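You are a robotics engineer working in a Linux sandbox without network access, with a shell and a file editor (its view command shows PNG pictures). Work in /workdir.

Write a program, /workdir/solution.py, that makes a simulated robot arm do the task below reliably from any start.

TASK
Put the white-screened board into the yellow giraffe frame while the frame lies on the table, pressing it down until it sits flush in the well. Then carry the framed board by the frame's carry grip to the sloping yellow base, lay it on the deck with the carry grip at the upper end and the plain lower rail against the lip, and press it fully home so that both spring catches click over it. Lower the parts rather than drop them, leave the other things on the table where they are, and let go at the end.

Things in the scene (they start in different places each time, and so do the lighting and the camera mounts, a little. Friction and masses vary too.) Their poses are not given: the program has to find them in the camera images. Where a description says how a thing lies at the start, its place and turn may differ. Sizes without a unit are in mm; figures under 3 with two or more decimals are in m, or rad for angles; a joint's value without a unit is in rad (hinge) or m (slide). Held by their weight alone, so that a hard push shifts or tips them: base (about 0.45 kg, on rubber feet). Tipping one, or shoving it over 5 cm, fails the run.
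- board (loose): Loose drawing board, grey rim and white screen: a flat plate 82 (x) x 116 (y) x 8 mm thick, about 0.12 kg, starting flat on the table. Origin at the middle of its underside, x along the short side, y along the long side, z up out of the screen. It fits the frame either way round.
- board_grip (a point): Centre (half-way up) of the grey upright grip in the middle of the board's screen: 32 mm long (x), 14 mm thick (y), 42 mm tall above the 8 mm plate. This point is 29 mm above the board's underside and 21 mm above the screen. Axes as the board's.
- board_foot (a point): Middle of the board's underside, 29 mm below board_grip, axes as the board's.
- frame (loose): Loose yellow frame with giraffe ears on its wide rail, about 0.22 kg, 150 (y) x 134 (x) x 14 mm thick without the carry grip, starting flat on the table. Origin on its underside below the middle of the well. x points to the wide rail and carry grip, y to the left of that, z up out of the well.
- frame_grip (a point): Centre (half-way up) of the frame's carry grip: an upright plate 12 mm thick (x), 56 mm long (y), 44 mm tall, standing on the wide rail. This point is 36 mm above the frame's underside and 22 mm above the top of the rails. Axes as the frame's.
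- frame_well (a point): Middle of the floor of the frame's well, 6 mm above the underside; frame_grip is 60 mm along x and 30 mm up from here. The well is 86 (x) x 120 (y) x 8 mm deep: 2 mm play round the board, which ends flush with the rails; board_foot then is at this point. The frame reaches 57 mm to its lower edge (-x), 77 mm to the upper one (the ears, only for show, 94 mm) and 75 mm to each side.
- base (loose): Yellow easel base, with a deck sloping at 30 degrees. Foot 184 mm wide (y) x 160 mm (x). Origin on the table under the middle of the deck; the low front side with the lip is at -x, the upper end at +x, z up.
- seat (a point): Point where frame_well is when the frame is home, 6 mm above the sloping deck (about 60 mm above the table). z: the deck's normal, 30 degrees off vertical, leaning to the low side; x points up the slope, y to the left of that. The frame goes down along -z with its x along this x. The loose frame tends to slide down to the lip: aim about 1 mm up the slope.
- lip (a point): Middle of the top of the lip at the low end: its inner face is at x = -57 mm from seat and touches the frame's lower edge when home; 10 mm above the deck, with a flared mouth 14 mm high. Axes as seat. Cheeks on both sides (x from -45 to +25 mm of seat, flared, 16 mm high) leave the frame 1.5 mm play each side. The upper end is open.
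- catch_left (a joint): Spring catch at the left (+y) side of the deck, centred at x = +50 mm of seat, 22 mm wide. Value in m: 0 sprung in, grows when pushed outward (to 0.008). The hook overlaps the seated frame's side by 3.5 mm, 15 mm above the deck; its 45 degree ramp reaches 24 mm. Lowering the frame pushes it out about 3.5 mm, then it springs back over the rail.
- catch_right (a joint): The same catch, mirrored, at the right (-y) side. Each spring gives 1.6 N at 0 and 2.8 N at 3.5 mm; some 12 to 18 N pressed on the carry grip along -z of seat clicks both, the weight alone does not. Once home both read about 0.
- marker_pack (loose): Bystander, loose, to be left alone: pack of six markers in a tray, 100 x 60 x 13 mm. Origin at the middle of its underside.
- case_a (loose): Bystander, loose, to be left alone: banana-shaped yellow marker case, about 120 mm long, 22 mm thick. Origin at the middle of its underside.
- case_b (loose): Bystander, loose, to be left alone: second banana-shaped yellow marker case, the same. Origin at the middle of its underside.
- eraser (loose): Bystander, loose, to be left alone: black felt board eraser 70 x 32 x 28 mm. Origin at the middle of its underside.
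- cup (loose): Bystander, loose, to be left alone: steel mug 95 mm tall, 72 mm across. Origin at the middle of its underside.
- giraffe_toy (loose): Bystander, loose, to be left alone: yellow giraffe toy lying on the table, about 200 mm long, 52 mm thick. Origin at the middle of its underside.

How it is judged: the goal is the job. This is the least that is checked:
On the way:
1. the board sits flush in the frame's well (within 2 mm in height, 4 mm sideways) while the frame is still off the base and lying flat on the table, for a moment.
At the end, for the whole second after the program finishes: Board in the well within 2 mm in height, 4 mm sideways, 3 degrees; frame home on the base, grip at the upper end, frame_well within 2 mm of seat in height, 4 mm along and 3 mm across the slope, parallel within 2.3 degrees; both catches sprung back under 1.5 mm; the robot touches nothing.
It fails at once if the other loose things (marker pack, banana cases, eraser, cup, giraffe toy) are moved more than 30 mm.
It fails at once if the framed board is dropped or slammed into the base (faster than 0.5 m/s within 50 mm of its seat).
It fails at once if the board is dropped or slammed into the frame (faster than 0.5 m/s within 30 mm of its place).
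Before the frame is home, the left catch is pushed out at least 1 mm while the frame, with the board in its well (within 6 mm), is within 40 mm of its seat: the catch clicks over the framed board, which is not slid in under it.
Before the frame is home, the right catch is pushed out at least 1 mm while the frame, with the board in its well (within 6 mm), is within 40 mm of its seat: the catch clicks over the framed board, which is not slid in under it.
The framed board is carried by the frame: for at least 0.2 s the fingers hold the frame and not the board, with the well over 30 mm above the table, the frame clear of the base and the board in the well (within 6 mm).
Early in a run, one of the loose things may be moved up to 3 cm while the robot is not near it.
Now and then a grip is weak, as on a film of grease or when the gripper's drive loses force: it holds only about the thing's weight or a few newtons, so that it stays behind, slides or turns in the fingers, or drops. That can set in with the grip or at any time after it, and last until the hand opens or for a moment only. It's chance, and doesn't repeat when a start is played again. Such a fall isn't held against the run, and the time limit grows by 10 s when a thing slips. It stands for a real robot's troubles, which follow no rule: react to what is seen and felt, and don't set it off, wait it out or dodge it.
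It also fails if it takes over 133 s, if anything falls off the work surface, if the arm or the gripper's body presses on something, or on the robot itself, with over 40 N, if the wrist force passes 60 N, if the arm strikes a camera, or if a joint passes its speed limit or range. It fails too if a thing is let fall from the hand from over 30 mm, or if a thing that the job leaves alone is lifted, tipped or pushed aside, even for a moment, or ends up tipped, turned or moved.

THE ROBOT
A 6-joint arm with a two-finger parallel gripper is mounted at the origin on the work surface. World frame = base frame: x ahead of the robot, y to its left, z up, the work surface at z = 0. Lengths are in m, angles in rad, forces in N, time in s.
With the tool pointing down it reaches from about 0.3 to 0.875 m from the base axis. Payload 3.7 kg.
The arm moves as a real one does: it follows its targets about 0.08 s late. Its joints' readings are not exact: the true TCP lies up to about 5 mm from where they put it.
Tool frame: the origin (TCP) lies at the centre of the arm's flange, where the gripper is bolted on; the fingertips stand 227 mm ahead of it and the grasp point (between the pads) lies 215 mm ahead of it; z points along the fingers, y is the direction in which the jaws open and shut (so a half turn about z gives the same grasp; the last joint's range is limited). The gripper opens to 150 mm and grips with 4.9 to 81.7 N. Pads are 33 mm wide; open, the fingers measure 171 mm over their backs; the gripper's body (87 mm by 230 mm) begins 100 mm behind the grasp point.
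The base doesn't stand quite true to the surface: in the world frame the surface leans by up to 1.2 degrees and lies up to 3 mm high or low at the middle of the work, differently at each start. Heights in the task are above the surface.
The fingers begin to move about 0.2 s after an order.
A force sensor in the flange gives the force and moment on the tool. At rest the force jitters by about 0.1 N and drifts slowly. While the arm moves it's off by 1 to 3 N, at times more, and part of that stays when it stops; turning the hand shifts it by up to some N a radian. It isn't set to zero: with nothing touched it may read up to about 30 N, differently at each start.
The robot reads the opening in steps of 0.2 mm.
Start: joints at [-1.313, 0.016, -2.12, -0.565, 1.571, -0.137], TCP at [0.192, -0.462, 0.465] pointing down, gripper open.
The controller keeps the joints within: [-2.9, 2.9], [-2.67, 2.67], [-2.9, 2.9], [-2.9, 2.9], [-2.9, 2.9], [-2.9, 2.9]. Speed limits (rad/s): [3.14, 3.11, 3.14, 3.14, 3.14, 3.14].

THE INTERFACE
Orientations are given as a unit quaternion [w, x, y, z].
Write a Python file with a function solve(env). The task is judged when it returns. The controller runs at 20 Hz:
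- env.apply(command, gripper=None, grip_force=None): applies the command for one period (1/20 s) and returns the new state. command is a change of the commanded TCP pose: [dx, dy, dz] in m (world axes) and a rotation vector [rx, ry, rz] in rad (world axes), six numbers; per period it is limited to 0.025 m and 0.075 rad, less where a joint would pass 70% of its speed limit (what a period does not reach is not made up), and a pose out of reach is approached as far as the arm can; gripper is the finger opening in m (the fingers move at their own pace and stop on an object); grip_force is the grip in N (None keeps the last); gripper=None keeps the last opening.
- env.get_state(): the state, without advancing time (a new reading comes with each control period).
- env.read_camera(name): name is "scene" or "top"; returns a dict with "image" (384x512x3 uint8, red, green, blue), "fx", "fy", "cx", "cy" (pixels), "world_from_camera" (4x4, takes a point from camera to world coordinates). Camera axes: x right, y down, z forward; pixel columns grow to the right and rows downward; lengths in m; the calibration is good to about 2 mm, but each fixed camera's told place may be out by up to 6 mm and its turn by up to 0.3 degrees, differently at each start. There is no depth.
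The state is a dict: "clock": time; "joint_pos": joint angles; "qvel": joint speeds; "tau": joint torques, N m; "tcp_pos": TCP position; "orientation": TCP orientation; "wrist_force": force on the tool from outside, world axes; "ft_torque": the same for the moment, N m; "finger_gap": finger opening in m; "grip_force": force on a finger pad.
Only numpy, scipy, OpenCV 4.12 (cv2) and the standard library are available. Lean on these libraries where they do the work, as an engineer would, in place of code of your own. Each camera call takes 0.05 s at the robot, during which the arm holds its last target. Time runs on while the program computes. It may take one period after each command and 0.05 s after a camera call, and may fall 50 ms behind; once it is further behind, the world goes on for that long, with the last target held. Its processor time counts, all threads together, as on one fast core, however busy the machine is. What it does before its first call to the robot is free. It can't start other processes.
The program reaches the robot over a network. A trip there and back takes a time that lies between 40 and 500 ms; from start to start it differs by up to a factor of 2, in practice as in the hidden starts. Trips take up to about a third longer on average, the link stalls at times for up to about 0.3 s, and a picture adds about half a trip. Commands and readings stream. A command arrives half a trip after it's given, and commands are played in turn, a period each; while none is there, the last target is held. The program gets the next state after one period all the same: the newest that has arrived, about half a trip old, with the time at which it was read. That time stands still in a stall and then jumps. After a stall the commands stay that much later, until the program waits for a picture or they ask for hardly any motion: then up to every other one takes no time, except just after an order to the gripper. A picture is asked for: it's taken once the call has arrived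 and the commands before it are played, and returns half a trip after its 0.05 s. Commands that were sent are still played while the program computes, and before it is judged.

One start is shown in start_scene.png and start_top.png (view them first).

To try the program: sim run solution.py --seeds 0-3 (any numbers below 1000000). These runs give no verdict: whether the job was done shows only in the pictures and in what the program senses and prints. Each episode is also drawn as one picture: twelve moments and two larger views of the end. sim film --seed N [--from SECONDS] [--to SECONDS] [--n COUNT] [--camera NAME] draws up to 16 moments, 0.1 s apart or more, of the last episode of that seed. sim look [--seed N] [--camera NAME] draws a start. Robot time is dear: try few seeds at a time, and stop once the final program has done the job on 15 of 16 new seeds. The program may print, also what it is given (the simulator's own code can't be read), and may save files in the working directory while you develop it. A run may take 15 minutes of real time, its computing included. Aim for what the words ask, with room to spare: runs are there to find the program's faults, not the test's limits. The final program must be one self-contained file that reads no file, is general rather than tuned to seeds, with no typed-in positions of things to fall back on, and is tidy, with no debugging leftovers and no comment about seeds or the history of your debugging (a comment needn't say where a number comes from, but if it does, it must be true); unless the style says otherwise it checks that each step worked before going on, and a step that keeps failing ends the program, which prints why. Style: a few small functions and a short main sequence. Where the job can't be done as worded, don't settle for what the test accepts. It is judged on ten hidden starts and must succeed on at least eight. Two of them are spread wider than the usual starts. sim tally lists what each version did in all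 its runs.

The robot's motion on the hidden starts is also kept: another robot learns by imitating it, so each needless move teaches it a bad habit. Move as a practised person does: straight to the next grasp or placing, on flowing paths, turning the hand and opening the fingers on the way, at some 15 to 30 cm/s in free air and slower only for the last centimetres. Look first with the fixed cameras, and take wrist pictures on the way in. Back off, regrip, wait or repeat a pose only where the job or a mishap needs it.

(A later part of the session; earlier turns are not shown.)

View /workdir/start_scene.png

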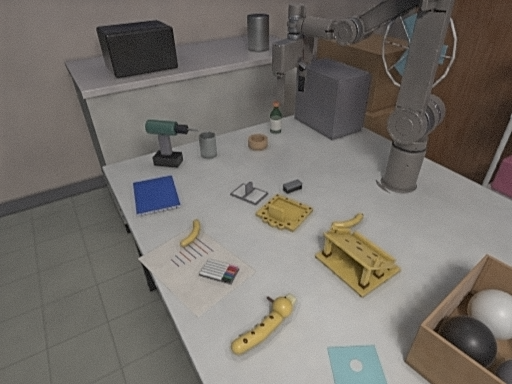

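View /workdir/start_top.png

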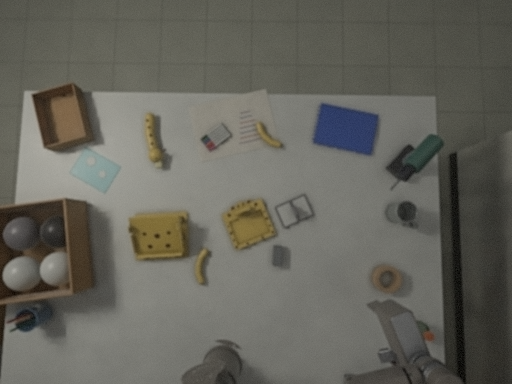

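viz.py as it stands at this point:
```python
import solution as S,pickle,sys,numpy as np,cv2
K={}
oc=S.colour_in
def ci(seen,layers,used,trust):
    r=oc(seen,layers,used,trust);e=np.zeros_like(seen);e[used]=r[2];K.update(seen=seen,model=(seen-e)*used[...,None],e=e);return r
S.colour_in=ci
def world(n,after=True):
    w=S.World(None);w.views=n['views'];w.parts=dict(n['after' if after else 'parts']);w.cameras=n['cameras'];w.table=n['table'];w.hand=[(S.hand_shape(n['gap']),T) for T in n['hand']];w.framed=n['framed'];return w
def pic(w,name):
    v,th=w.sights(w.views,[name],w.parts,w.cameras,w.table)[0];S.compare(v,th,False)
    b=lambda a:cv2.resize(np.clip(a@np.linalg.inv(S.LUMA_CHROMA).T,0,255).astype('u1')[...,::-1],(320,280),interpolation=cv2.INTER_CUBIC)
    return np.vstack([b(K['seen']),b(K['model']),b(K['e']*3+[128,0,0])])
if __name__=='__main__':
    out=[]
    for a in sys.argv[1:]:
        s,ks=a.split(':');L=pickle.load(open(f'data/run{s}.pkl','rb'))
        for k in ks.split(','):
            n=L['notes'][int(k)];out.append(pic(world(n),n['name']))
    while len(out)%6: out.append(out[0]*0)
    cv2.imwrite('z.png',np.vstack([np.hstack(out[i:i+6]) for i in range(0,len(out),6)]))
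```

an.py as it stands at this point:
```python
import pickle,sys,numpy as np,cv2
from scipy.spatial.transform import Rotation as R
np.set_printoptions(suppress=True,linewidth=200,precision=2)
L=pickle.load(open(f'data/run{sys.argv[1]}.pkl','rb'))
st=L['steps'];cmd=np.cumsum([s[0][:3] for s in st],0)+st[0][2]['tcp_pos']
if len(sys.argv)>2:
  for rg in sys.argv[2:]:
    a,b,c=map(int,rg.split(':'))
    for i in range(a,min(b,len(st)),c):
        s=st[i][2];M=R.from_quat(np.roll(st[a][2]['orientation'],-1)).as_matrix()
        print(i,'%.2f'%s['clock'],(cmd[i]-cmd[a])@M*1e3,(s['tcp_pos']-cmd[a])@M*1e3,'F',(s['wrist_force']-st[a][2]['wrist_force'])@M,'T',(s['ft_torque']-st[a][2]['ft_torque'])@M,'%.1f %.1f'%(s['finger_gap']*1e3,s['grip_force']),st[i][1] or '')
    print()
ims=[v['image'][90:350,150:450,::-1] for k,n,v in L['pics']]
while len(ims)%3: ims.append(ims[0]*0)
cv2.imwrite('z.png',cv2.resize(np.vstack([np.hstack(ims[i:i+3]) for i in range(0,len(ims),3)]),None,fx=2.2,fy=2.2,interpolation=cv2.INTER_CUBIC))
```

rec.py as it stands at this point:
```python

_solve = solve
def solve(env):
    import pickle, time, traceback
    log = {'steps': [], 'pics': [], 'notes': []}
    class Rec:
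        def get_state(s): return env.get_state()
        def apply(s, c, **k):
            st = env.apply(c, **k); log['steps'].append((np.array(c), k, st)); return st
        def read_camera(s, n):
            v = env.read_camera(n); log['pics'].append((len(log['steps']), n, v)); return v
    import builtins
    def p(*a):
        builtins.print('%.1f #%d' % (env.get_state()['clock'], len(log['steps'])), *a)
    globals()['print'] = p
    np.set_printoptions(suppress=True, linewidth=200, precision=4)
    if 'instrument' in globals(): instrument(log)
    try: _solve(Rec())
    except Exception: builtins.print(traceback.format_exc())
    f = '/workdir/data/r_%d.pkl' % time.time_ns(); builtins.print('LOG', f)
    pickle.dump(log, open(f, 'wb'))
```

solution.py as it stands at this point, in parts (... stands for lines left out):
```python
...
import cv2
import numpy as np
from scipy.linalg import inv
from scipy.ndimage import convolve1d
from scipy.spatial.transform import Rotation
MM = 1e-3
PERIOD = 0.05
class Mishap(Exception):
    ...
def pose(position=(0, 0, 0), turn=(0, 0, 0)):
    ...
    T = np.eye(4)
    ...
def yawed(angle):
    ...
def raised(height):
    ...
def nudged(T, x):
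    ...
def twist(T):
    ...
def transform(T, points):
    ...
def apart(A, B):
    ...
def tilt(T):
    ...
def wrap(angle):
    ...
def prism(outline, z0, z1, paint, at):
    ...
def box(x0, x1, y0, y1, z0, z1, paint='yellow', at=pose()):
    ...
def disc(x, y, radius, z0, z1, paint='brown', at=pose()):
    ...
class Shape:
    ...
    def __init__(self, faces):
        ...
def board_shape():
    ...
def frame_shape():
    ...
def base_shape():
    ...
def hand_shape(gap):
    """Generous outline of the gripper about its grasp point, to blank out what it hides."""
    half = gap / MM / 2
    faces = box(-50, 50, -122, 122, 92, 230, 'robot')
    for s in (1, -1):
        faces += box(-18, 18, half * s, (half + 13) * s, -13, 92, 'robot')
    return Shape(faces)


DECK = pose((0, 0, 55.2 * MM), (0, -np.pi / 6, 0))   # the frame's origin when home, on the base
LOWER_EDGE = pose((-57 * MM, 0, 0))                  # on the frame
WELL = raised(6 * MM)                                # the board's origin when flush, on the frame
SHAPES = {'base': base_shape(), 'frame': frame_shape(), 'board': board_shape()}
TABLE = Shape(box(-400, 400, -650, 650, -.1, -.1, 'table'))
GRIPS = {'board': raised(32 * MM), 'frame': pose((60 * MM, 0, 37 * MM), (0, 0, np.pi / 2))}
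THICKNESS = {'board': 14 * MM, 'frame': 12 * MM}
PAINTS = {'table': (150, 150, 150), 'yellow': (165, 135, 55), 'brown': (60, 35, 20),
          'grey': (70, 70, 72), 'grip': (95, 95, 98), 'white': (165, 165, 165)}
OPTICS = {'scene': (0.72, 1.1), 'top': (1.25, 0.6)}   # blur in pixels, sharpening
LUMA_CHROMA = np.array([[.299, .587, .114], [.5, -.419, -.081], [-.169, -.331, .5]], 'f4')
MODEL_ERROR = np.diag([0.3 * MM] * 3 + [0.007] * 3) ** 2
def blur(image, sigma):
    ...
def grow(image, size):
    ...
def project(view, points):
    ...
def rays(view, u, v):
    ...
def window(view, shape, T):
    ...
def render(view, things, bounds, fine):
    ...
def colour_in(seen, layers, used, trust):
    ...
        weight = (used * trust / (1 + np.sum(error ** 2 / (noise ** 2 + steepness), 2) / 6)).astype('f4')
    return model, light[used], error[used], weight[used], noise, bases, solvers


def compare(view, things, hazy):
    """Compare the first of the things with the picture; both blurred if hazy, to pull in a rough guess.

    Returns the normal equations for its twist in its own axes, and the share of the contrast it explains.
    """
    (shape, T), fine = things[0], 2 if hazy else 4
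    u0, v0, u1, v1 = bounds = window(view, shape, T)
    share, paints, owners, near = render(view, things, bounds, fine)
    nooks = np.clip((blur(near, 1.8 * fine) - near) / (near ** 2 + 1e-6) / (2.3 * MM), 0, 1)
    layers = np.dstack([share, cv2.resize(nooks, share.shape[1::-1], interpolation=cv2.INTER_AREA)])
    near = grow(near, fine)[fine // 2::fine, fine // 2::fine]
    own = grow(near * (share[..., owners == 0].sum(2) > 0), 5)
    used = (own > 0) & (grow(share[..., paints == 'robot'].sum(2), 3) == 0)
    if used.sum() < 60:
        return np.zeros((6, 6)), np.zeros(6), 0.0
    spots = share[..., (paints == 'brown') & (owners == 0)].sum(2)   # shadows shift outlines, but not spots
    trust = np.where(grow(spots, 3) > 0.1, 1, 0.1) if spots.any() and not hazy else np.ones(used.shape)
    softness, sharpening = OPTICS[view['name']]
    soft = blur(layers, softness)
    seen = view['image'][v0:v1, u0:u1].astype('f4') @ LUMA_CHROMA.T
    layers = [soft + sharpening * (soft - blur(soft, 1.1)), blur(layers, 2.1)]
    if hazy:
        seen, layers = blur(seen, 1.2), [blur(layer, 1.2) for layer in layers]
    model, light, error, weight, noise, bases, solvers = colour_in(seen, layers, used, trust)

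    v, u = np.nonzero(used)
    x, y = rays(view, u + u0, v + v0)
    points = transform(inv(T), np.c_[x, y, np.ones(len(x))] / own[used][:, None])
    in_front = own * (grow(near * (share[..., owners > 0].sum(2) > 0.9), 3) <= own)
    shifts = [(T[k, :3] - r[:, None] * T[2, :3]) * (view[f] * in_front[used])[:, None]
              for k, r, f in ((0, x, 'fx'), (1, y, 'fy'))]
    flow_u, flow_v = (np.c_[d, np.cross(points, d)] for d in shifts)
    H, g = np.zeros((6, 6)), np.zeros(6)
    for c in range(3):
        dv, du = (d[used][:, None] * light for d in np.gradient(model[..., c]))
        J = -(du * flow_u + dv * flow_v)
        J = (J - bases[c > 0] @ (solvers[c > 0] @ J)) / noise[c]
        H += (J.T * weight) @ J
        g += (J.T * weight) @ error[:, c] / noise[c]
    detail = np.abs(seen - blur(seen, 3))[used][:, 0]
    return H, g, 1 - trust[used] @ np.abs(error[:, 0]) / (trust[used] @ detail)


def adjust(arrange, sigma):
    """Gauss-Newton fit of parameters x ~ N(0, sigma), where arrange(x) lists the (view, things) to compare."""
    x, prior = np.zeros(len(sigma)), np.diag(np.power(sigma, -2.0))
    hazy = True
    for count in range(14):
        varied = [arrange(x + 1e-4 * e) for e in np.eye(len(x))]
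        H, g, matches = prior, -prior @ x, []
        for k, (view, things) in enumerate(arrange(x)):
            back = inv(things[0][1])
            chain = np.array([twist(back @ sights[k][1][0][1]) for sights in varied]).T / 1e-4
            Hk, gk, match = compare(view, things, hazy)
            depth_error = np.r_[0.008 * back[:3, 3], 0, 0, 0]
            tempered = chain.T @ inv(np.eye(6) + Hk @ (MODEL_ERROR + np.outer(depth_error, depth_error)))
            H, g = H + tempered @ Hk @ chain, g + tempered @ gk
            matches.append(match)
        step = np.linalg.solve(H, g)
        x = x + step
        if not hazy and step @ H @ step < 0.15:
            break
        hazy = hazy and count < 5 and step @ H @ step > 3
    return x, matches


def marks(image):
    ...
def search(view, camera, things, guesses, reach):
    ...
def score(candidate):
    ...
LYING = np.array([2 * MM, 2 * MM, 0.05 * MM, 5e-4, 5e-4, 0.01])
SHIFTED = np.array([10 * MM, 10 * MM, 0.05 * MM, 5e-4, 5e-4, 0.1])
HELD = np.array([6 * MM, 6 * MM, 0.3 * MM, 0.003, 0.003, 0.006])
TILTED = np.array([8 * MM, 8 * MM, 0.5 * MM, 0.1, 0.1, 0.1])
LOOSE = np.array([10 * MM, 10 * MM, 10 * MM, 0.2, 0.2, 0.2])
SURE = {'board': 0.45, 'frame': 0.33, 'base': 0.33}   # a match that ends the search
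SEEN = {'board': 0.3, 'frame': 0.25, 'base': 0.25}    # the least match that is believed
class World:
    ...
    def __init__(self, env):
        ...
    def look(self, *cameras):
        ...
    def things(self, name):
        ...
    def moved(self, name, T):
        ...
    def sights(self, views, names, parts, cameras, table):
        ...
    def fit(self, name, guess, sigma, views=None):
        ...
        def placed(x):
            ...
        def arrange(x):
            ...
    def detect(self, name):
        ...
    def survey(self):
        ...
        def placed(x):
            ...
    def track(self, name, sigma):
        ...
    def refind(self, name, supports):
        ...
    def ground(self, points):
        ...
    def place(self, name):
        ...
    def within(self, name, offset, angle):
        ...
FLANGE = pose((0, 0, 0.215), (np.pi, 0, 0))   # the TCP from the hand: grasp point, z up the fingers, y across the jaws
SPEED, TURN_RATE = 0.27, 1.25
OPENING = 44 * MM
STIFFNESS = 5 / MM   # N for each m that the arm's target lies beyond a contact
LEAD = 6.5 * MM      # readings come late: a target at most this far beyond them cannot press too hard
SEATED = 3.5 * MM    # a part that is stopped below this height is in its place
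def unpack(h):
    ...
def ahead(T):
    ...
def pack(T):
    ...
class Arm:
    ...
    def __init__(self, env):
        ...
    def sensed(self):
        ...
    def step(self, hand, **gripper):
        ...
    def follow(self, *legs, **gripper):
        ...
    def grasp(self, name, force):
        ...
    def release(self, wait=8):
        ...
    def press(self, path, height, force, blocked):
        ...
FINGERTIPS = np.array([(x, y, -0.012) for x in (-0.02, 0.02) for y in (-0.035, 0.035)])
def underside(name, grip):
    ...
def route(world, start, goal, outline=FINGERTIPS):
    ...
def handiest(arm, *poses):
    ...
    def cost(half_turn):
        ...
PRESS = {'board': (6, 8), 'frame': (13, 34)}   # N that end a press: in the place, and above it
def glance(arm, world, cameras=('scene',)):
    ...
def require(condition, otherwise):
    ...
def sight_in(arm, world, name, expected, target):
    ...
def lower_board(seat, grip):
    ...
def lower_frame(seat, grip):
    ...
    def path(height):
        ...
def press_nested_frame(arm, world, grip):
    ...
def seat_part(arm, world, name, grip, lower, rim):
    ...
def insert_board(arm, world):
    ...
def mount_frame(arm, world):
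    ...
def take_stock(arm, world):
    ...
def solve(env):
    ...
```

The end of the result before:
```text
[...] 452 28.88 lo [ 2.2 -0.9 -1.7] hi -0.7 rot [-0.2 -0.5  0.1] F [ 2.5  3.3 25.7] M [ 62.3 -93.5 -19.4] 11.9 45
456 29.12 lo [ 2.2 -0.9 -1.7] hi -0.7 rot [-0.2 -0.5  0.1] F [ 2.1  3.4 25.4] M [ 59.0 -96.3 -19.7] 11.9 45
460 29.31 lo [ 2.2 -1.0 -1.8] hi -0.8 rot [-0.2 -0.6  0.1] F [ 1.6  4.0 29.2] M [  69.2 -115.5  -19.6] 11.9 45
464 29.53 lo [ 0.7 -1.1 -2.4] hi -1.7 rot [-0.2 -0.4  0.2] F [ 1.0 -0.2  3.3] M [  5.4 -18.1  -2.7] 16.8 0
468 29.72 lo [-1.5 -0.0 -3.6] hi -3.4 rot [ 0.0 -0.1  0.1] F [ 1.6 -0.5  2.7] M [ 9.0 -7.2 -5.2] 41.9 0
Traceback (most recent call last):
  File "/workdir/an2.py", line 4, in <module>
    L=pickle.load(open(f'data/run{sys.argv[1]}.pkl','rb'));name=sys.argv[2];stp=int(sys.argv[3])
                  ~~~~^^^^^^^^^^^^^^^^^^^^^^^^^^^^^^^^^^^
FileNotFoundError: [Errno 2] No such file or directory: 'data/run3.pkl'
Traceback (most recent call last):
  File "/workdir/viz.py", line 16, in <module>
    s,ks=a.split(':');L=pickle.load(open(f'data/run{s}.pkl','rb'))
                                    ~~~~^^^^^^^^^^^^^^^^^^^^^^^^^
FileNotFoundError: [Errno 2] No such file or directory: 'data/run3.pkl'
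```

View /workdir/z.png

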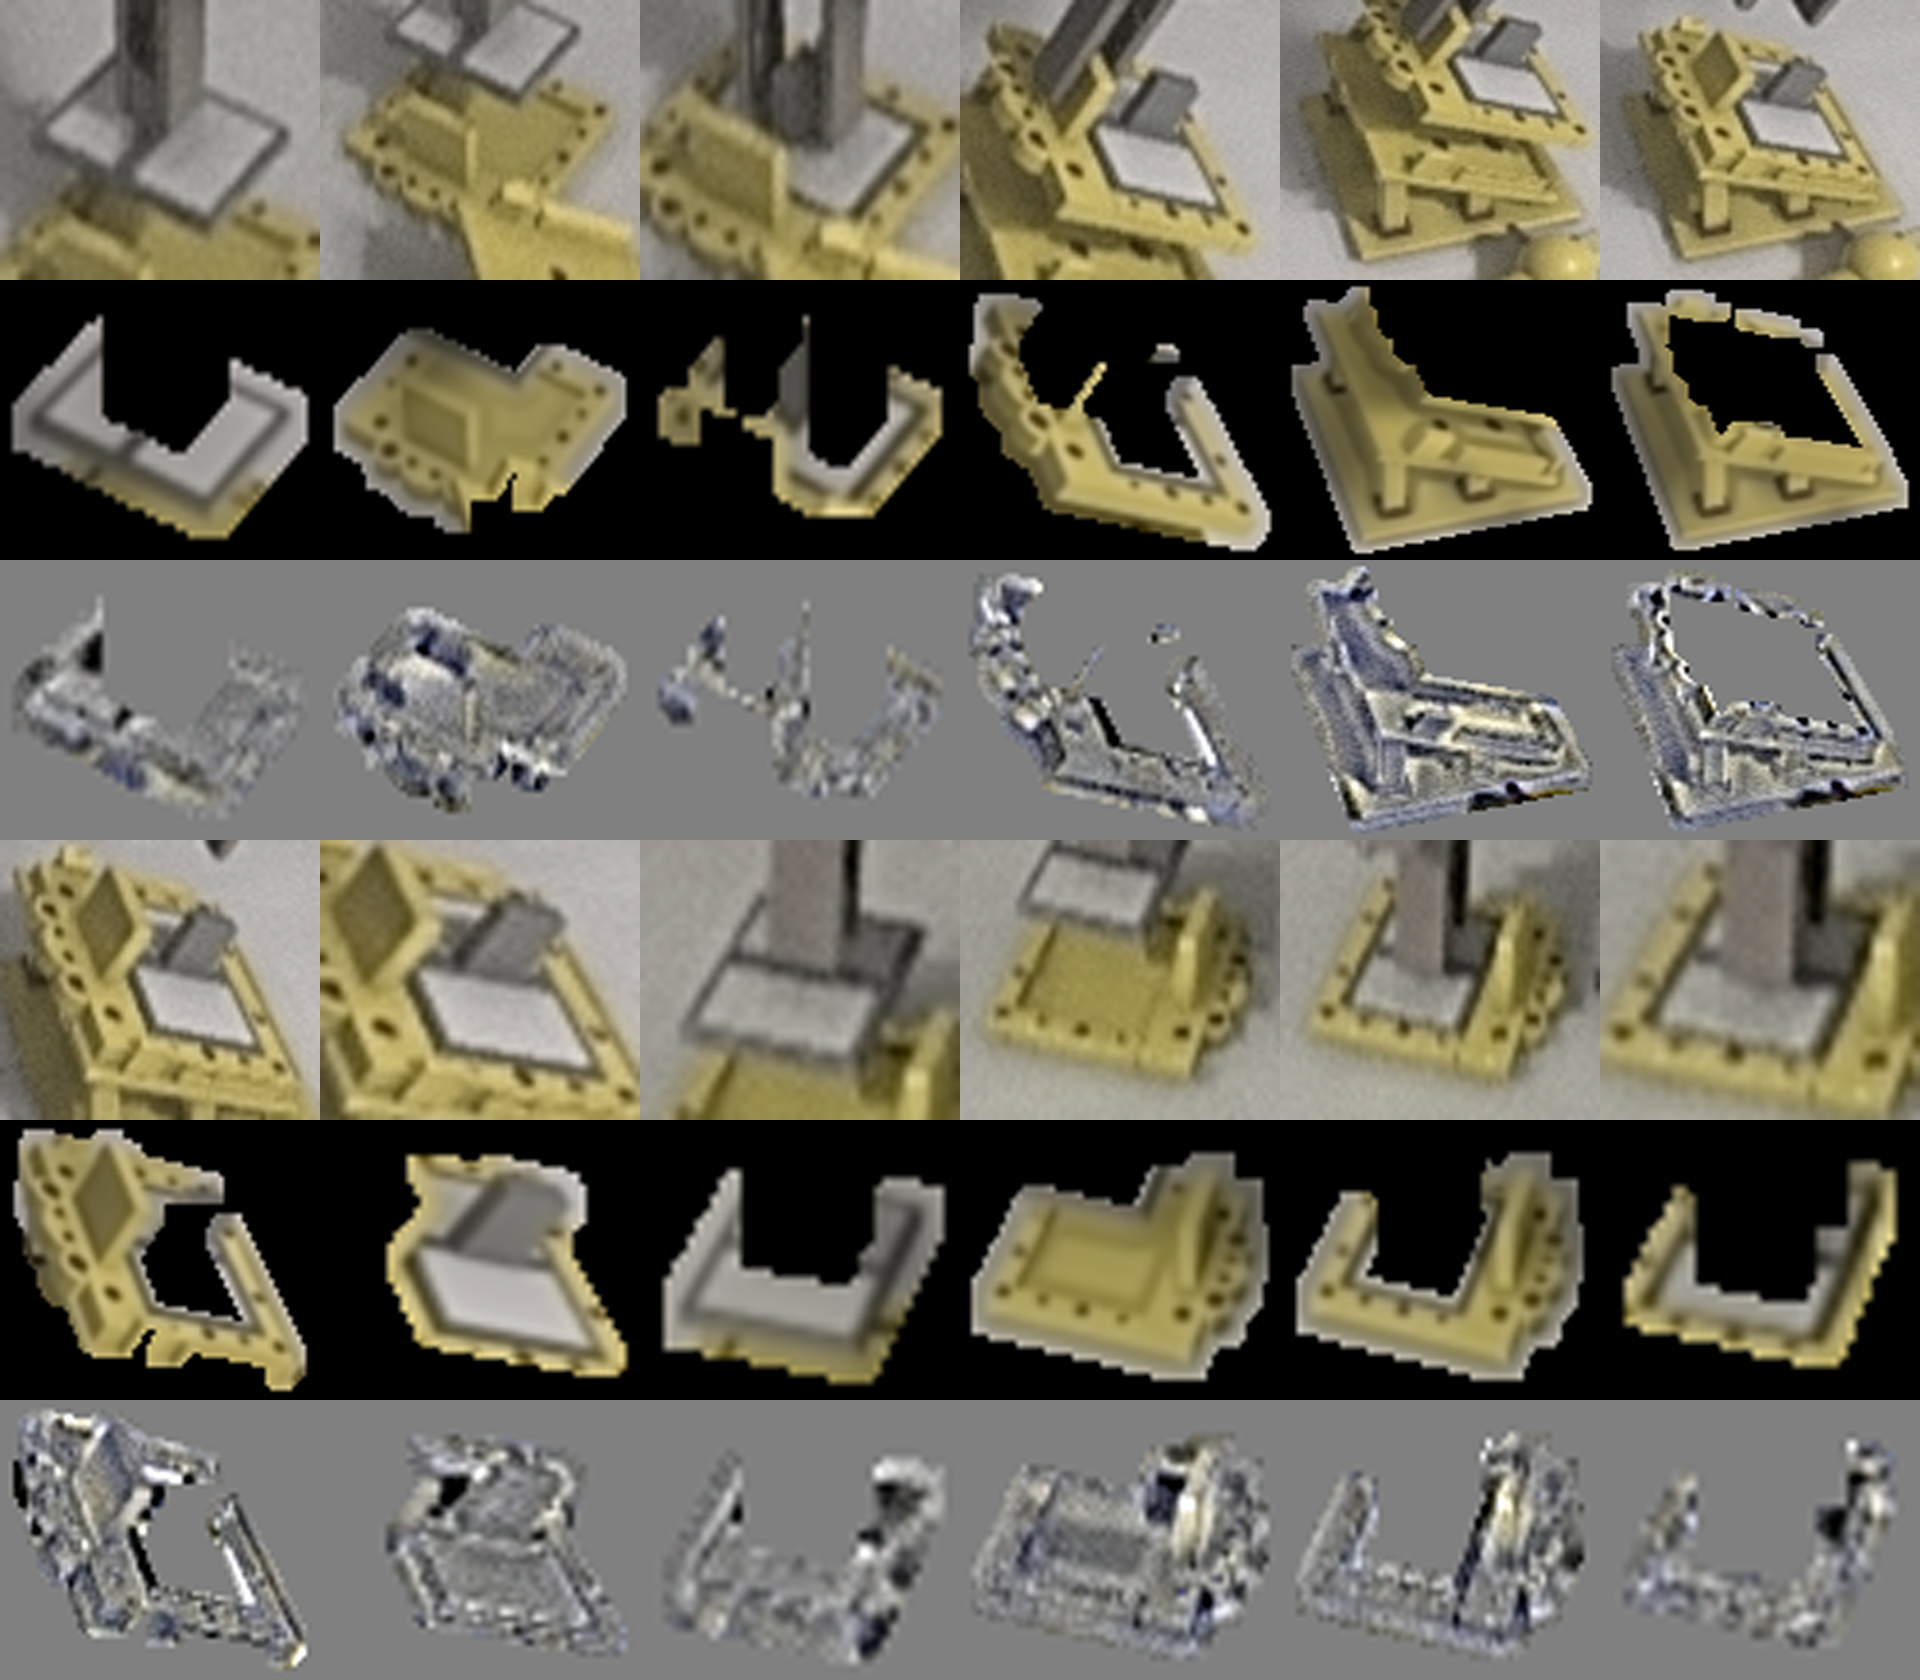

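```bash
cd /workdir; python3 viz.py 2:3,4,5,7,8,9,10,11 4:7,8,9,10; sed -i "s/    except Exception: builtins/    except BaseException: builtins/" rec.py
```

View /workdir/z.png

View /workdir/pics/film_17_3.png

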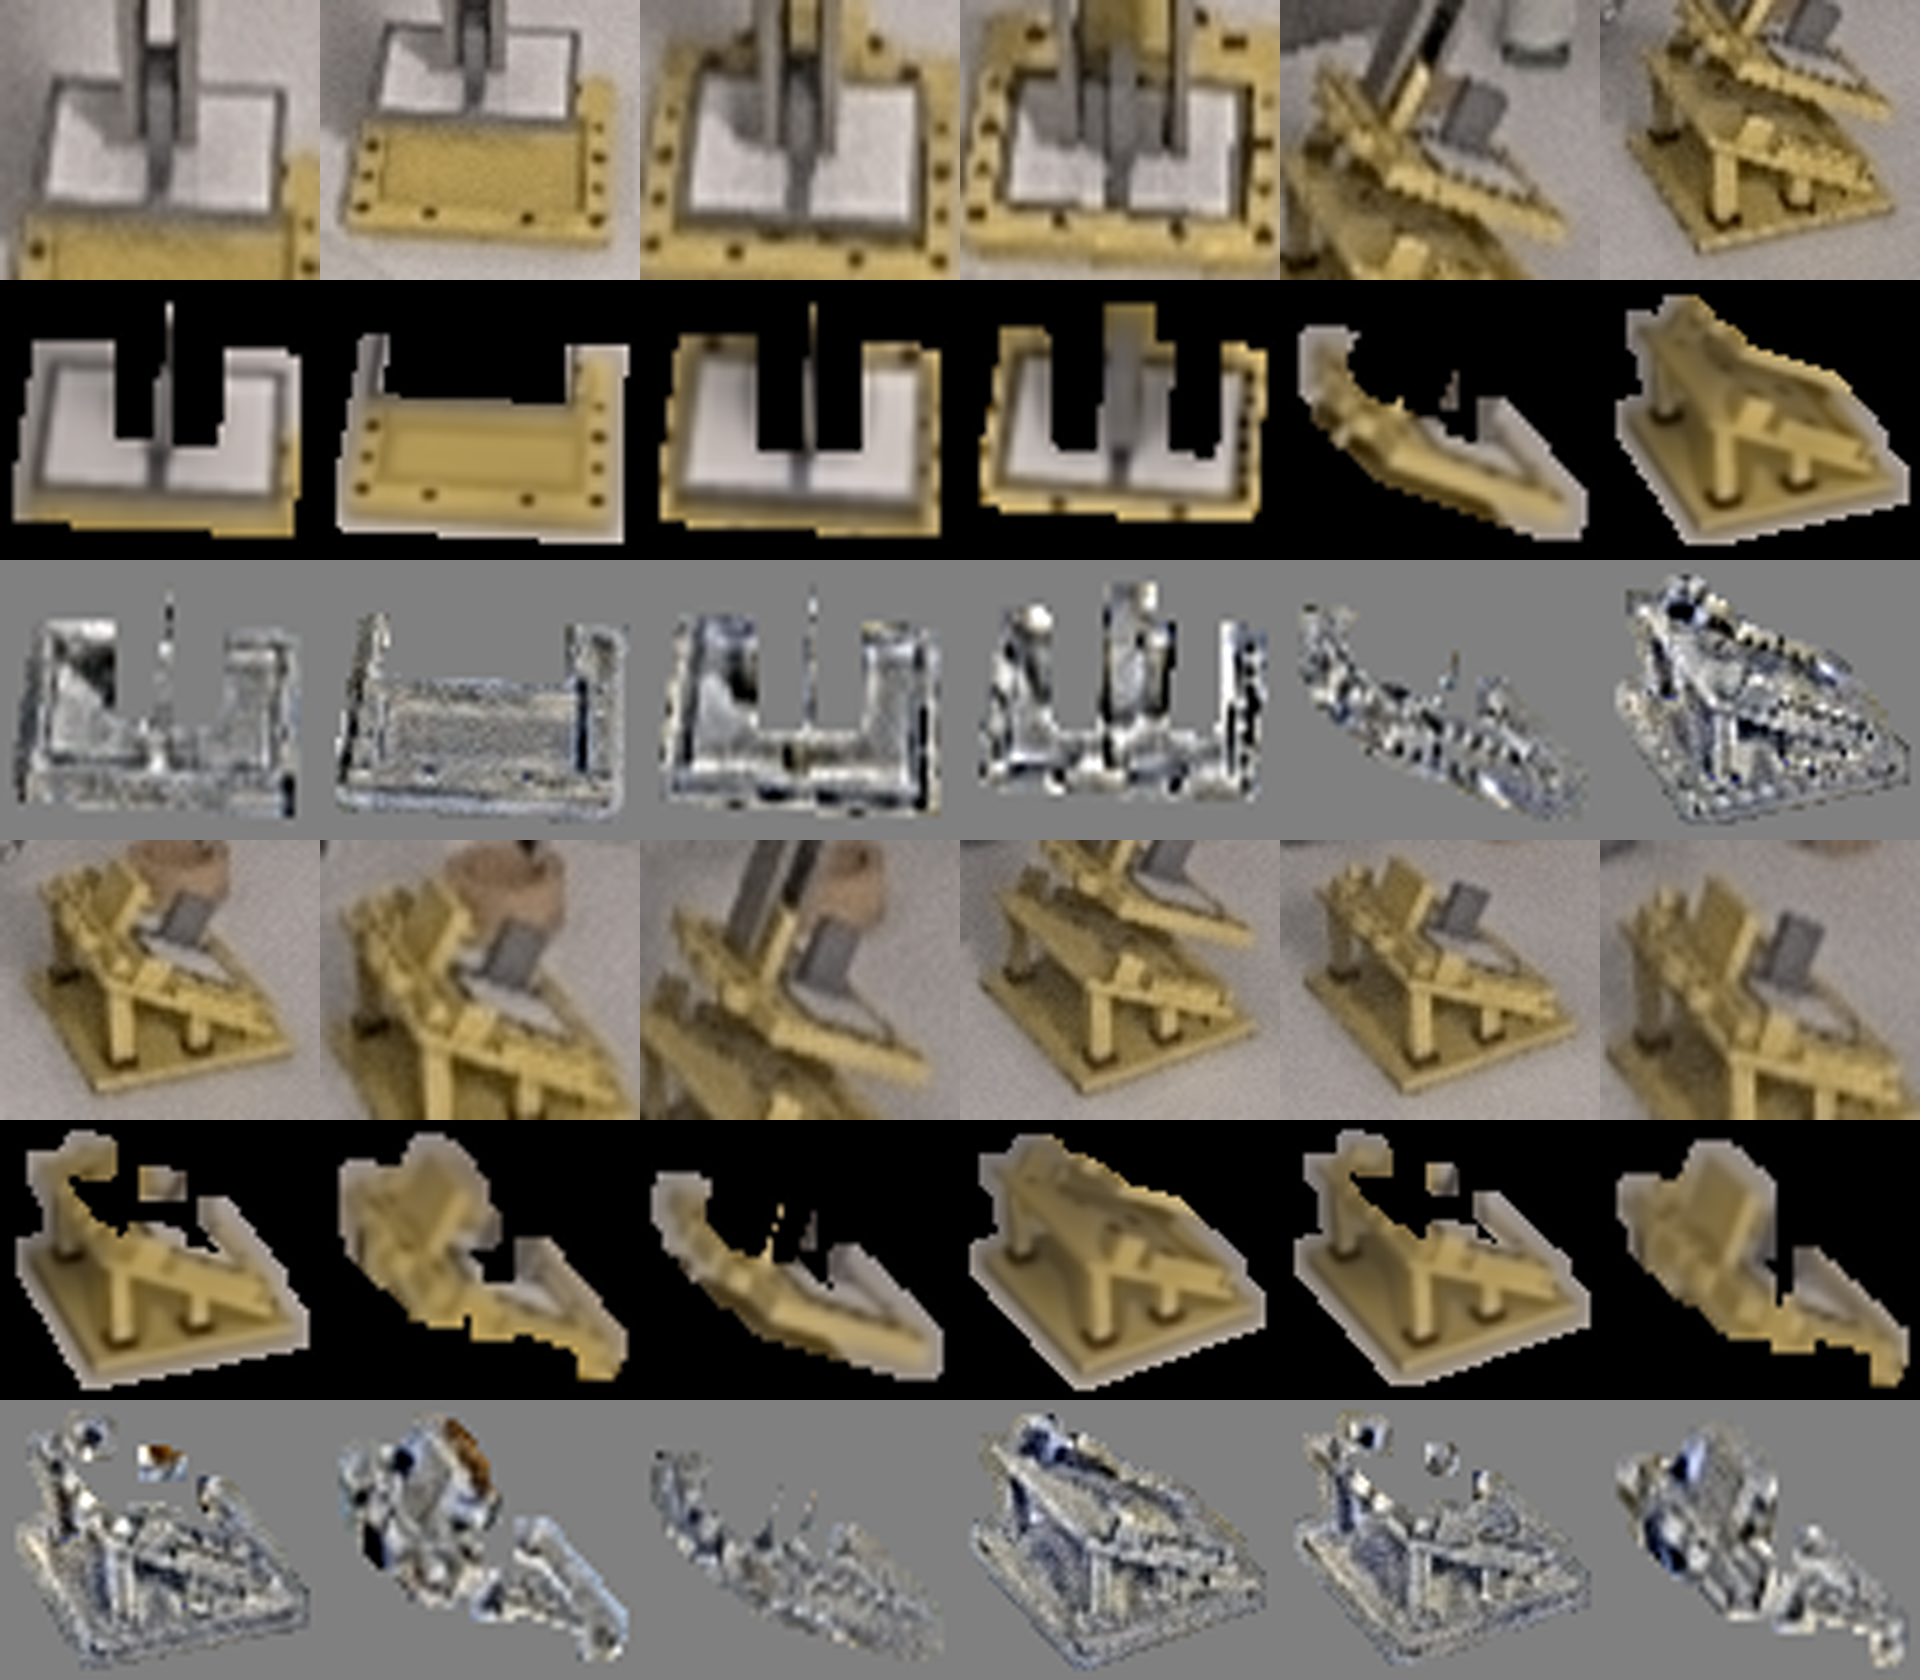

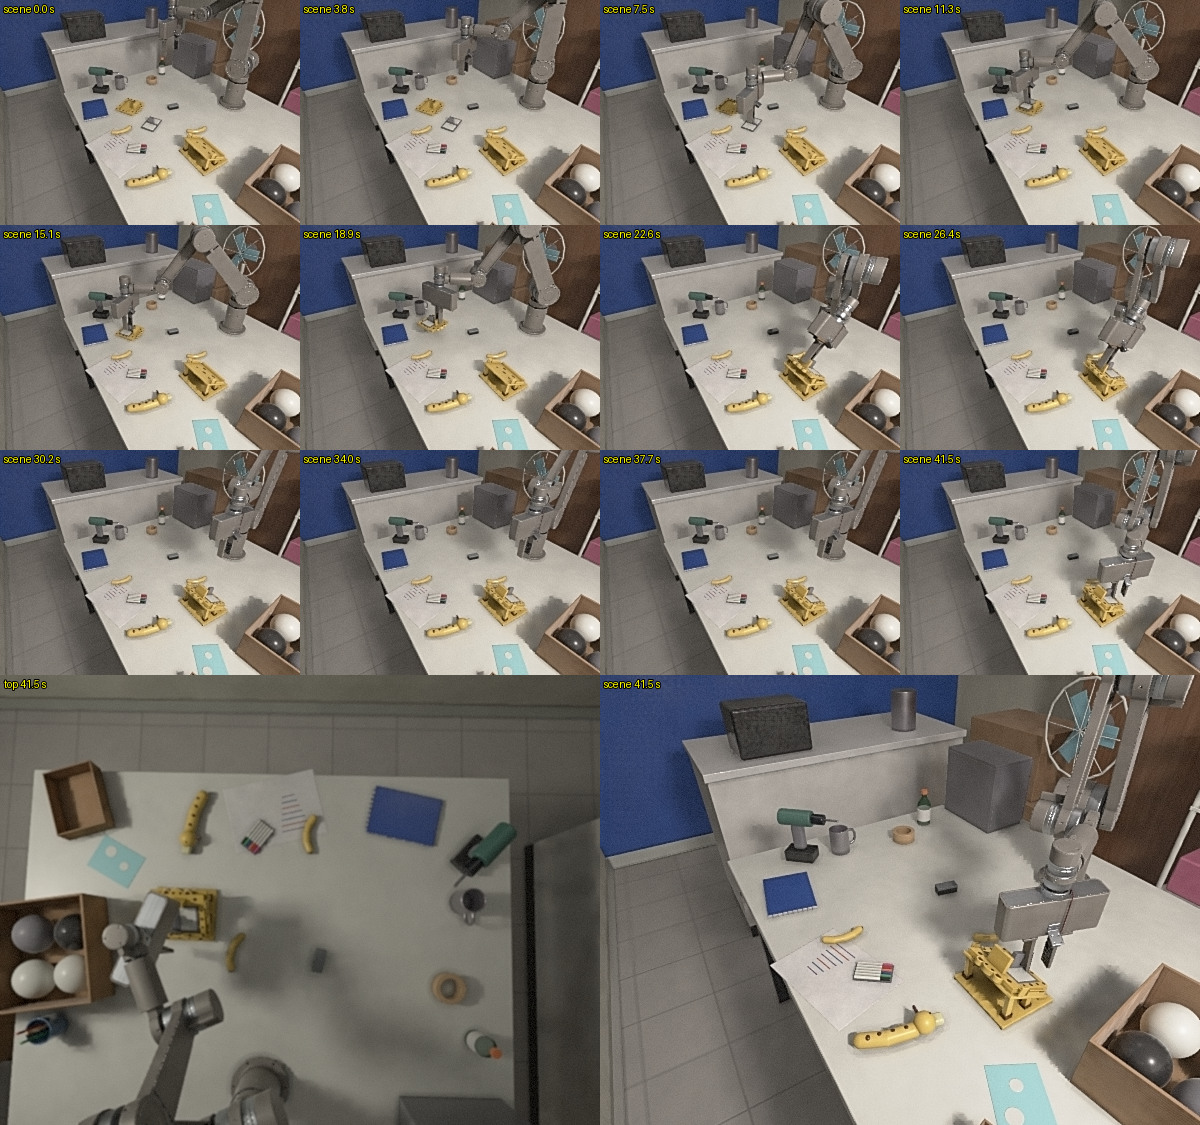

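```bash
cd /workdir; python3 an.py 2 85:141:2 | cut -c1-160; python3 - <<'E'
import pickle,numpy as np,cv2,solution as S
out=[]
for s in (0,1,2,4):
    L=pickle.load(open(f'data/run{s}.pkl','rb'));row=[]
    for k in (0,3,[i for i,n in enumerate(L['notes']) if n['name']=='frame' and n['sigma'][0]==.006][0]):
        n=L['notes'][k];v=n['views'][0];H=S.inv(n['cameras']['scene'])@n['hand'][0];g=n['gap']*500
        u,w=S.project(v,H[:3,3]).astype(int);u0,v0=u-40,w-60
        im=cv2.resize(v['image'][v0:v0+80,u0:u0+80,::-1],None,fx=6,fy=6,interpolation=cv2.INTER_CUBIC)
        sh=S.Shape(S.box(-16.5,16.5,g,g+10.5,-12,100)+S.box(-16.5,16.5,-g,-g-10.5,-12,100)+S.box(-43.5,43.5,-115,115,100,200))
        c=S.transform(H,sh.corners);vis=np.sum((sh.normals@H[:3,:3].T)*c[:,0],1)<0
        for f in c[vis]: cv2.polylines(im,[((S.project(v,f)-(u0,v0)+.5)*6-.5).round().astype('i4')],True,(0,0,255),1)
        row.append(im)
    out.append(np.vstack(row))
cv2.imwrite('z.png',np.hstack(out))
E
```

View /workdir/z.png

```text
85 6.67 [0. 0. 0.] [  0.13  -0.48 -29.62] F [0. 0. 0.] T [0. 0. 0.] 44.1 0.0 
87 6.78 [-0.  -0.   0.4] [  0.3   -0.66 -17.39] F [-0.22 -0.56 -0.11] T [0.   0.01 0.01] 44.1 0.0 
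89 6.86 [-0.  -0.   0.4] [  0.37  -0.76 -10.82] F [-0.65  0.12 -0.96] T [ 0.02 -0.    0.02] 44.1 0.0 
91 6.98 [-0.  -0.   0.4] [ 0.26 -0.55 -3.19] F [-0.11 -0.1  -1.01] T [0.02 0.01 0.01] 44.1 0.0 
93 7.07 [-0.  -0.   0.4] [ 0.17 -0.33 -0.5 ] F [ 0.21  0.19 -0.48] T [0.02 0.01 0.  ] 44.1 0.0 
95 7.18 [-0.  -0.   0.4] [ 0.01 -0.15  0.11] F [ 0.24  0.68 -1.31] T [0.02 0.02 0.01] 44.1 0.0 
97 7.25 [-0.  -0.   0.4] [-0.05 -0.1   0.01] F [ 0.35  0.92 -0.75] T [0.01 0.01 0.01] 44.1 0.0 
99 7.35 [-0.  -0.   0.4] [-0.09 -0.04  0.01] F [ 0.12  0.89 -0.97] T [0.01 0.02 0.  ] 43.4 0.0 
101 7.48 [-0.  -0.   0.4] [-0.08  0.    0.03] F [ 1.23  1.17 -1.97] T [-0.3   0.14 -0.02] 24.8 1.3 
103 7.55 [-0.  -0.   0.4] [-0.06  0.07  0.06] F [-0.14 -1.02 -1.64] T [ 0.45 -0.11 -0.02] 13.8 31.3 
105 7.66 [-0.02  0.02 -1.05] [-0.06  0.07  0.06] F [ 0.13  0.85 -0.91] T [0.07 0.02 0.02] 13.8 30.0 
107 7.78 [-0.16  0.13 -9.4 ] [-0.06  0.07  0.06] F [ 0.12  0.76 -0.76] T [0.07 0.02 0.01] 13.8 30.0 
109 7.88 [ -0.37   0.24 -27.87] [-0.06  0.07  0.06] F [ 0.46  0.88 -0.72] T [0.07 0.04 0.02] 13.8 30.0 
111 7.97 [  0.91  -2.26 -50.17] [-0.06  0.07  0.06] F [ 0.35  0.85 -0.91] T [ 0.08  0.01 -0.  ] 13.8 30.0 
113 8.07 [  6.62 -12.22 -65.39] [-0.05  0.09 -0.19] F [-0.18  0.84 -0.1 ] T [ 0.07 -0.04  0.02] 13.8 30.0 
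115 8.18 [ 17.36 -30.64 -70.95] [ 0.38  0.52 -3.33] F [0.3  0.3  2.47] T [0.01 0.01 0.02] 13.8 30.0 
117 8.27 [ 30.65 -53.37 -71.6 ] [  0.47   0.88 -14.64] F [0.58 0.73 2.9 ] T [0.02 0.02 0.  ] 13.8 30.0 
119 8.38 [ 44.29 -76.66 -71.6 ] [  0.35   0.09 -40.44] F [-1.07  0.66  0.54] T [-0.08 -0.04  0.03] 13.8 30.0 
121 8.47 [ 57.92 -99.96 -71.6 ] [  2.71  -4.84 -58.87] F [-0.56  0.19 -0.37] T [-0.1  -0.08  0.  ] 13.8 30.0 
123 8.57 [  71.56 -123.26  -71.6 ] [ 11.31 -20.13 -71.94] F [-0.63  0.65  0.63] T [-0.07 -0.07  0.01] 13.8 30.0 
125 8.68 [  85.2  -146.56  -71.6 ] [ 25.   -43.19 -73.89] F [-0.73  0.39  0.77] T [-0.    0.01  0.02] 13.8 30.0 
127 8.76 [  98.83 -169.86  -71.6 ] [ 35.45 -60.77 -73.57] F [-0.46  0.08  1.5 ] T [0.01 0.02 0.02] 13.8 30.0 
129 8.88 [ 112.41 -193.06  -71.59] [ 51.56 -88.26 -73.02] F [-0.45 -0.26  1.37] T [0.02 0.03 0.03] 13.8 30.0 
131 8.97 [ 124.7  -214.06  -71.48] [  65.17 -111.64  -72.95] F [-0.34 -0.08  0.5 ] T [0.02 0.02 0.04] 13.8 30.0 
133 9.07 [ 132.96 -228.16  -71.27] [  78.75 -134.97  -72.97] F [-0.04  0.85  0.69] T [0.03 0.01 0.02] 13.8 30.0 
135 9.18 [ 136.23 -233.74  -71.1 ] [  92.31 -158.28  -72.98] F [-0.59  0.32  1.45] T [0.02 0.02 0.01] 13.8 30.0 
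137 9.26 [ 136.69 -234.53  -71.05] [ 103.61 -177.69  -72.99] F [-0.61  0.16  1.69] T [0.03 0.01 0.01] 13.8 30.0 
139 9.94 [ 136.69 -234.53  -71.05] [ 136.36 -233.95  -71.51] F [-0.16  0.36  0.48] T [0.01 0.01 0.03] 13.8 30.0
```

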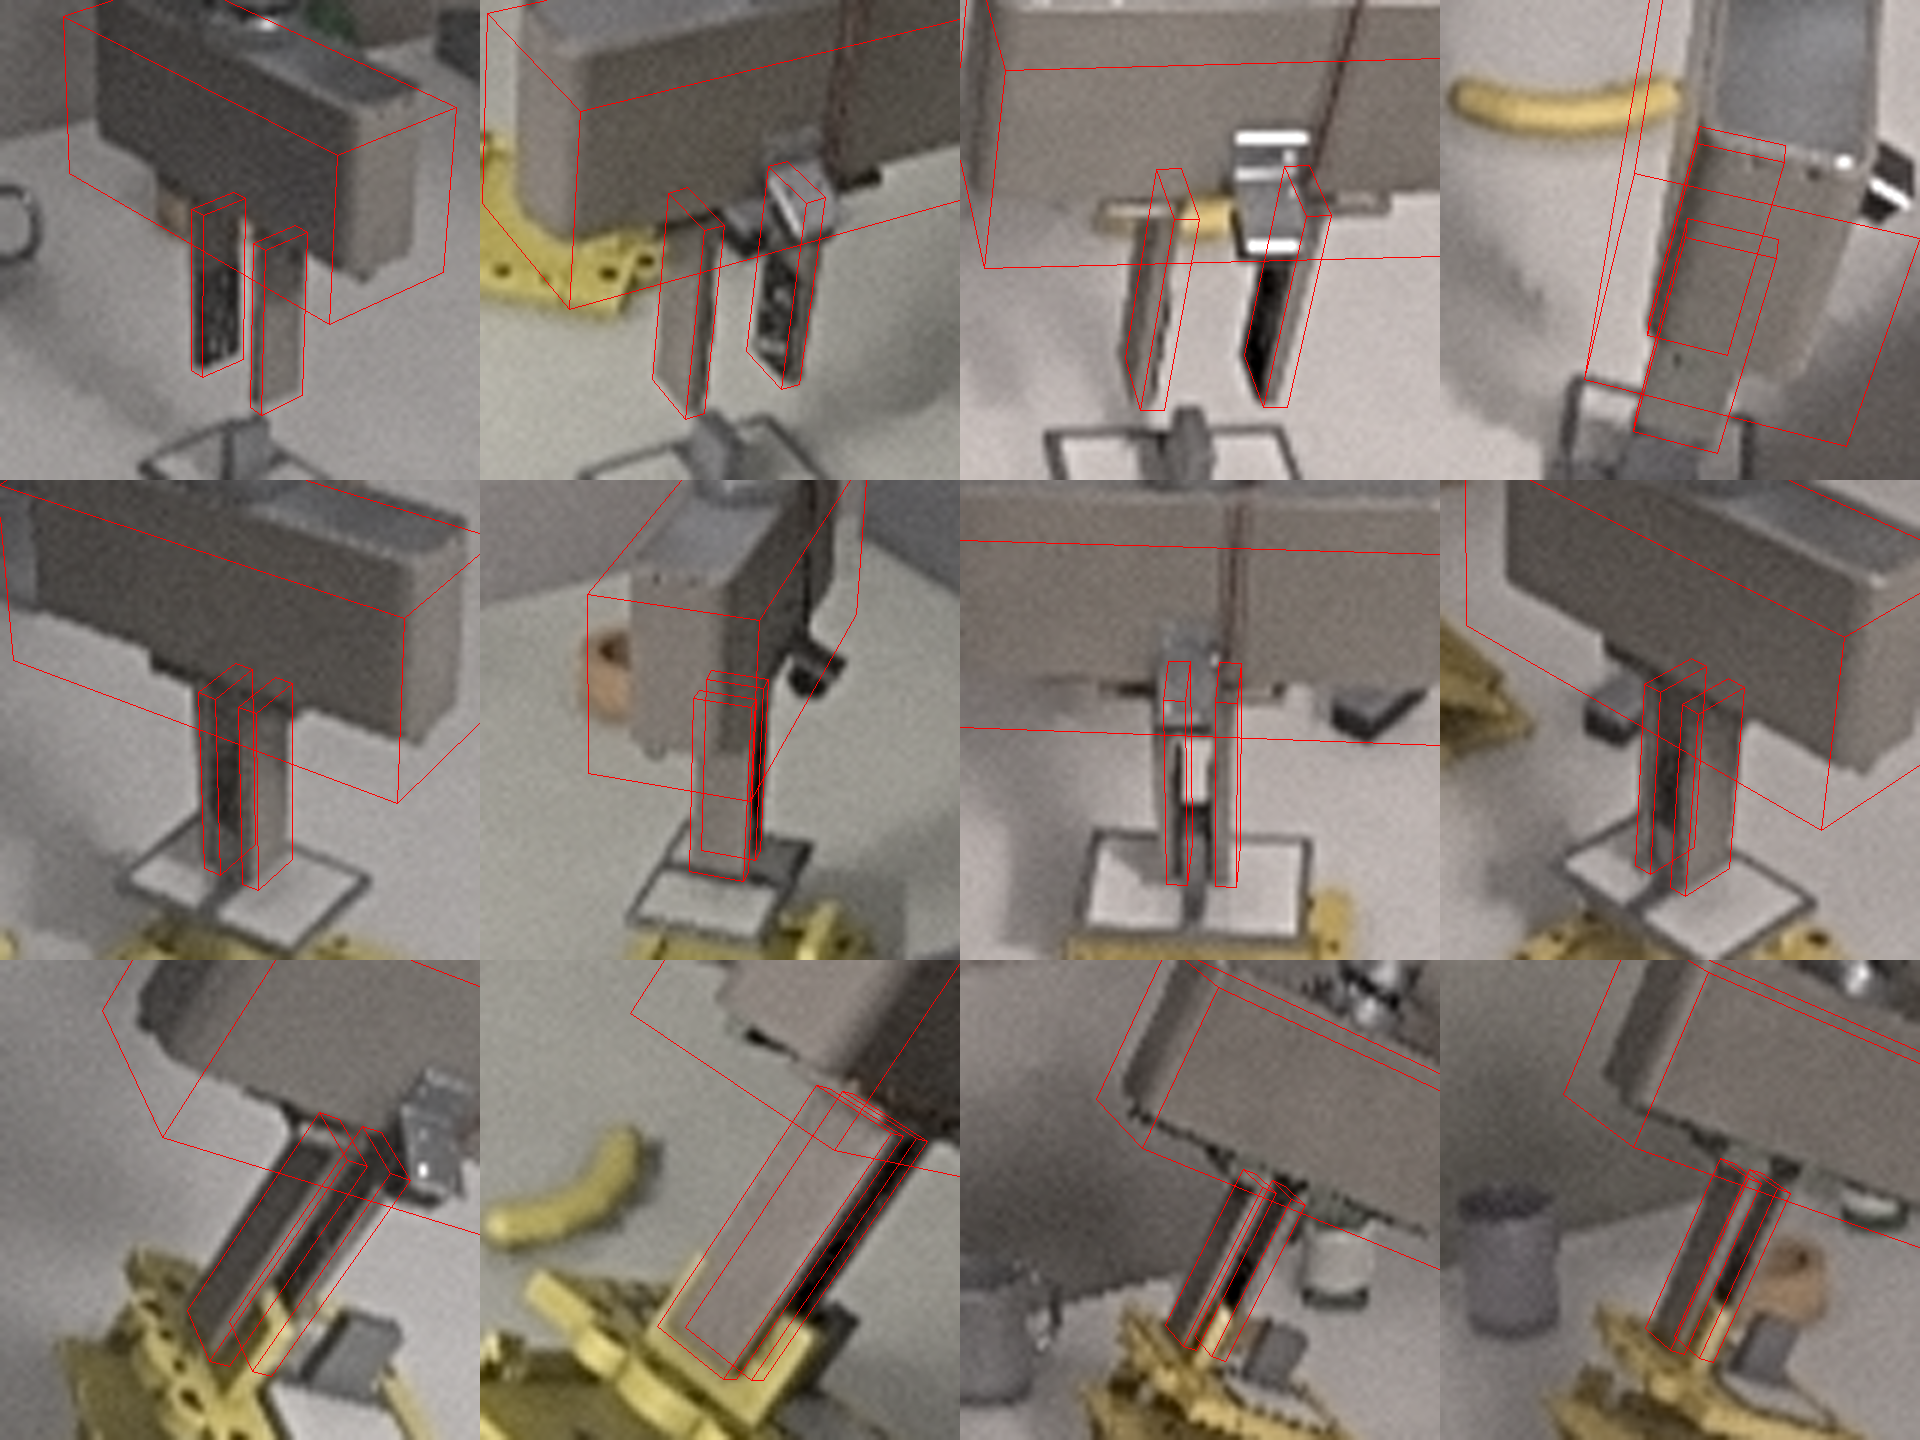

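```bash
cd /workdir; cat > ed.py <<'E'
s=open('solution.py').read()
def rep(a,b):
    global s
    assert s.count(a)==1,(s.count(a),a); s=s.replace(a,b)
def between(a,b,new):
    global s
    i=s.index(a);j=s.index(b,i) if b else len(s);s=s[:i]+new+s[j:]
def save(): open('solution.py','w').write(s)
E
python3 - <<'E'
from ed import *
rep("    faces = box(-50, 50, -122, 122, 92, 230, 'robot')\n","    faces = box(-30, 30, -110, 110, 105, 205, 'robot') + box(-40, 40, -40, 40, 205, 340, 'robot')\n")
rep("(half + 13) * s, -13, 92,","(half + 13) * s, -13, 105,")
between("    detail = np.abs(seen","\n\ndef adjust","""    if hazy:
        return H, g, 0.0
    mine = np.append(owners == 0, False)
    plain = [np.dstack([layer[..., ~mine], layer[..., mine].sum(2)]) for layer in layers]
    plain_error = colour_in(seen, plain, used, trust)[2]
    return H, g, 1 - trust[used] @ np.abs(error[:, 0]) / (trust[used] @ np.abs(plain_error[:, 0]))
""")
rep("and the share of the contrast it explains.","and its match: the share of the error\n    that is gone when it is drawn in full rather than as a plain patch.")
save()
E
cat > t9.py <<'E'
import solution as S,pickle,numpy as np,viz,t6
rng=np.random.default_rng(0)
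for s in (0,1,2,4):
    L=pickle.load(open(f'data/run{s}.pkl','rb'))
    for n in L['notes']:
        w=viz.world(n);m,T=w.fit(n['name'],w.parts[n['name']],n['sigma'])
        bad=[w.fit(n['name'],S.nudged(T,(*rng.choice([-1,1],2)*rng.uniform(.012,.05,2),0,0,0,rng.normal()*.4)),S.LOOSE) for _ in range(4)]
        print(s,n['name'],len(n['views']),round(m,2),[round(float(b[0]),2) for b in bad if S.apart(b[1],T)>.008])
E
export OMP_NUM_THREADS=1 OPENBLAS_NUM_THREADS=1; python3 t9.py | grep -v track
```

```text
Traceback (most recent call last):
  File "/workdir/t9.py", line 1, in <module>
    import solution as S,pickle,numpy as np,viz,t6
  File "/workdir/t6.py", line 7, in <module>
    for n in S.SHAPES:w.track(n,S.LYING)
                      ~~~~~~~^^^^^^^^^^^
  File "/workdir/solution.py", line 436, in track
    view, known = self.views[-1], self.parts[name]
                                  ~~~~~~~~~~^^^^^^
KeyError: 'base'
```

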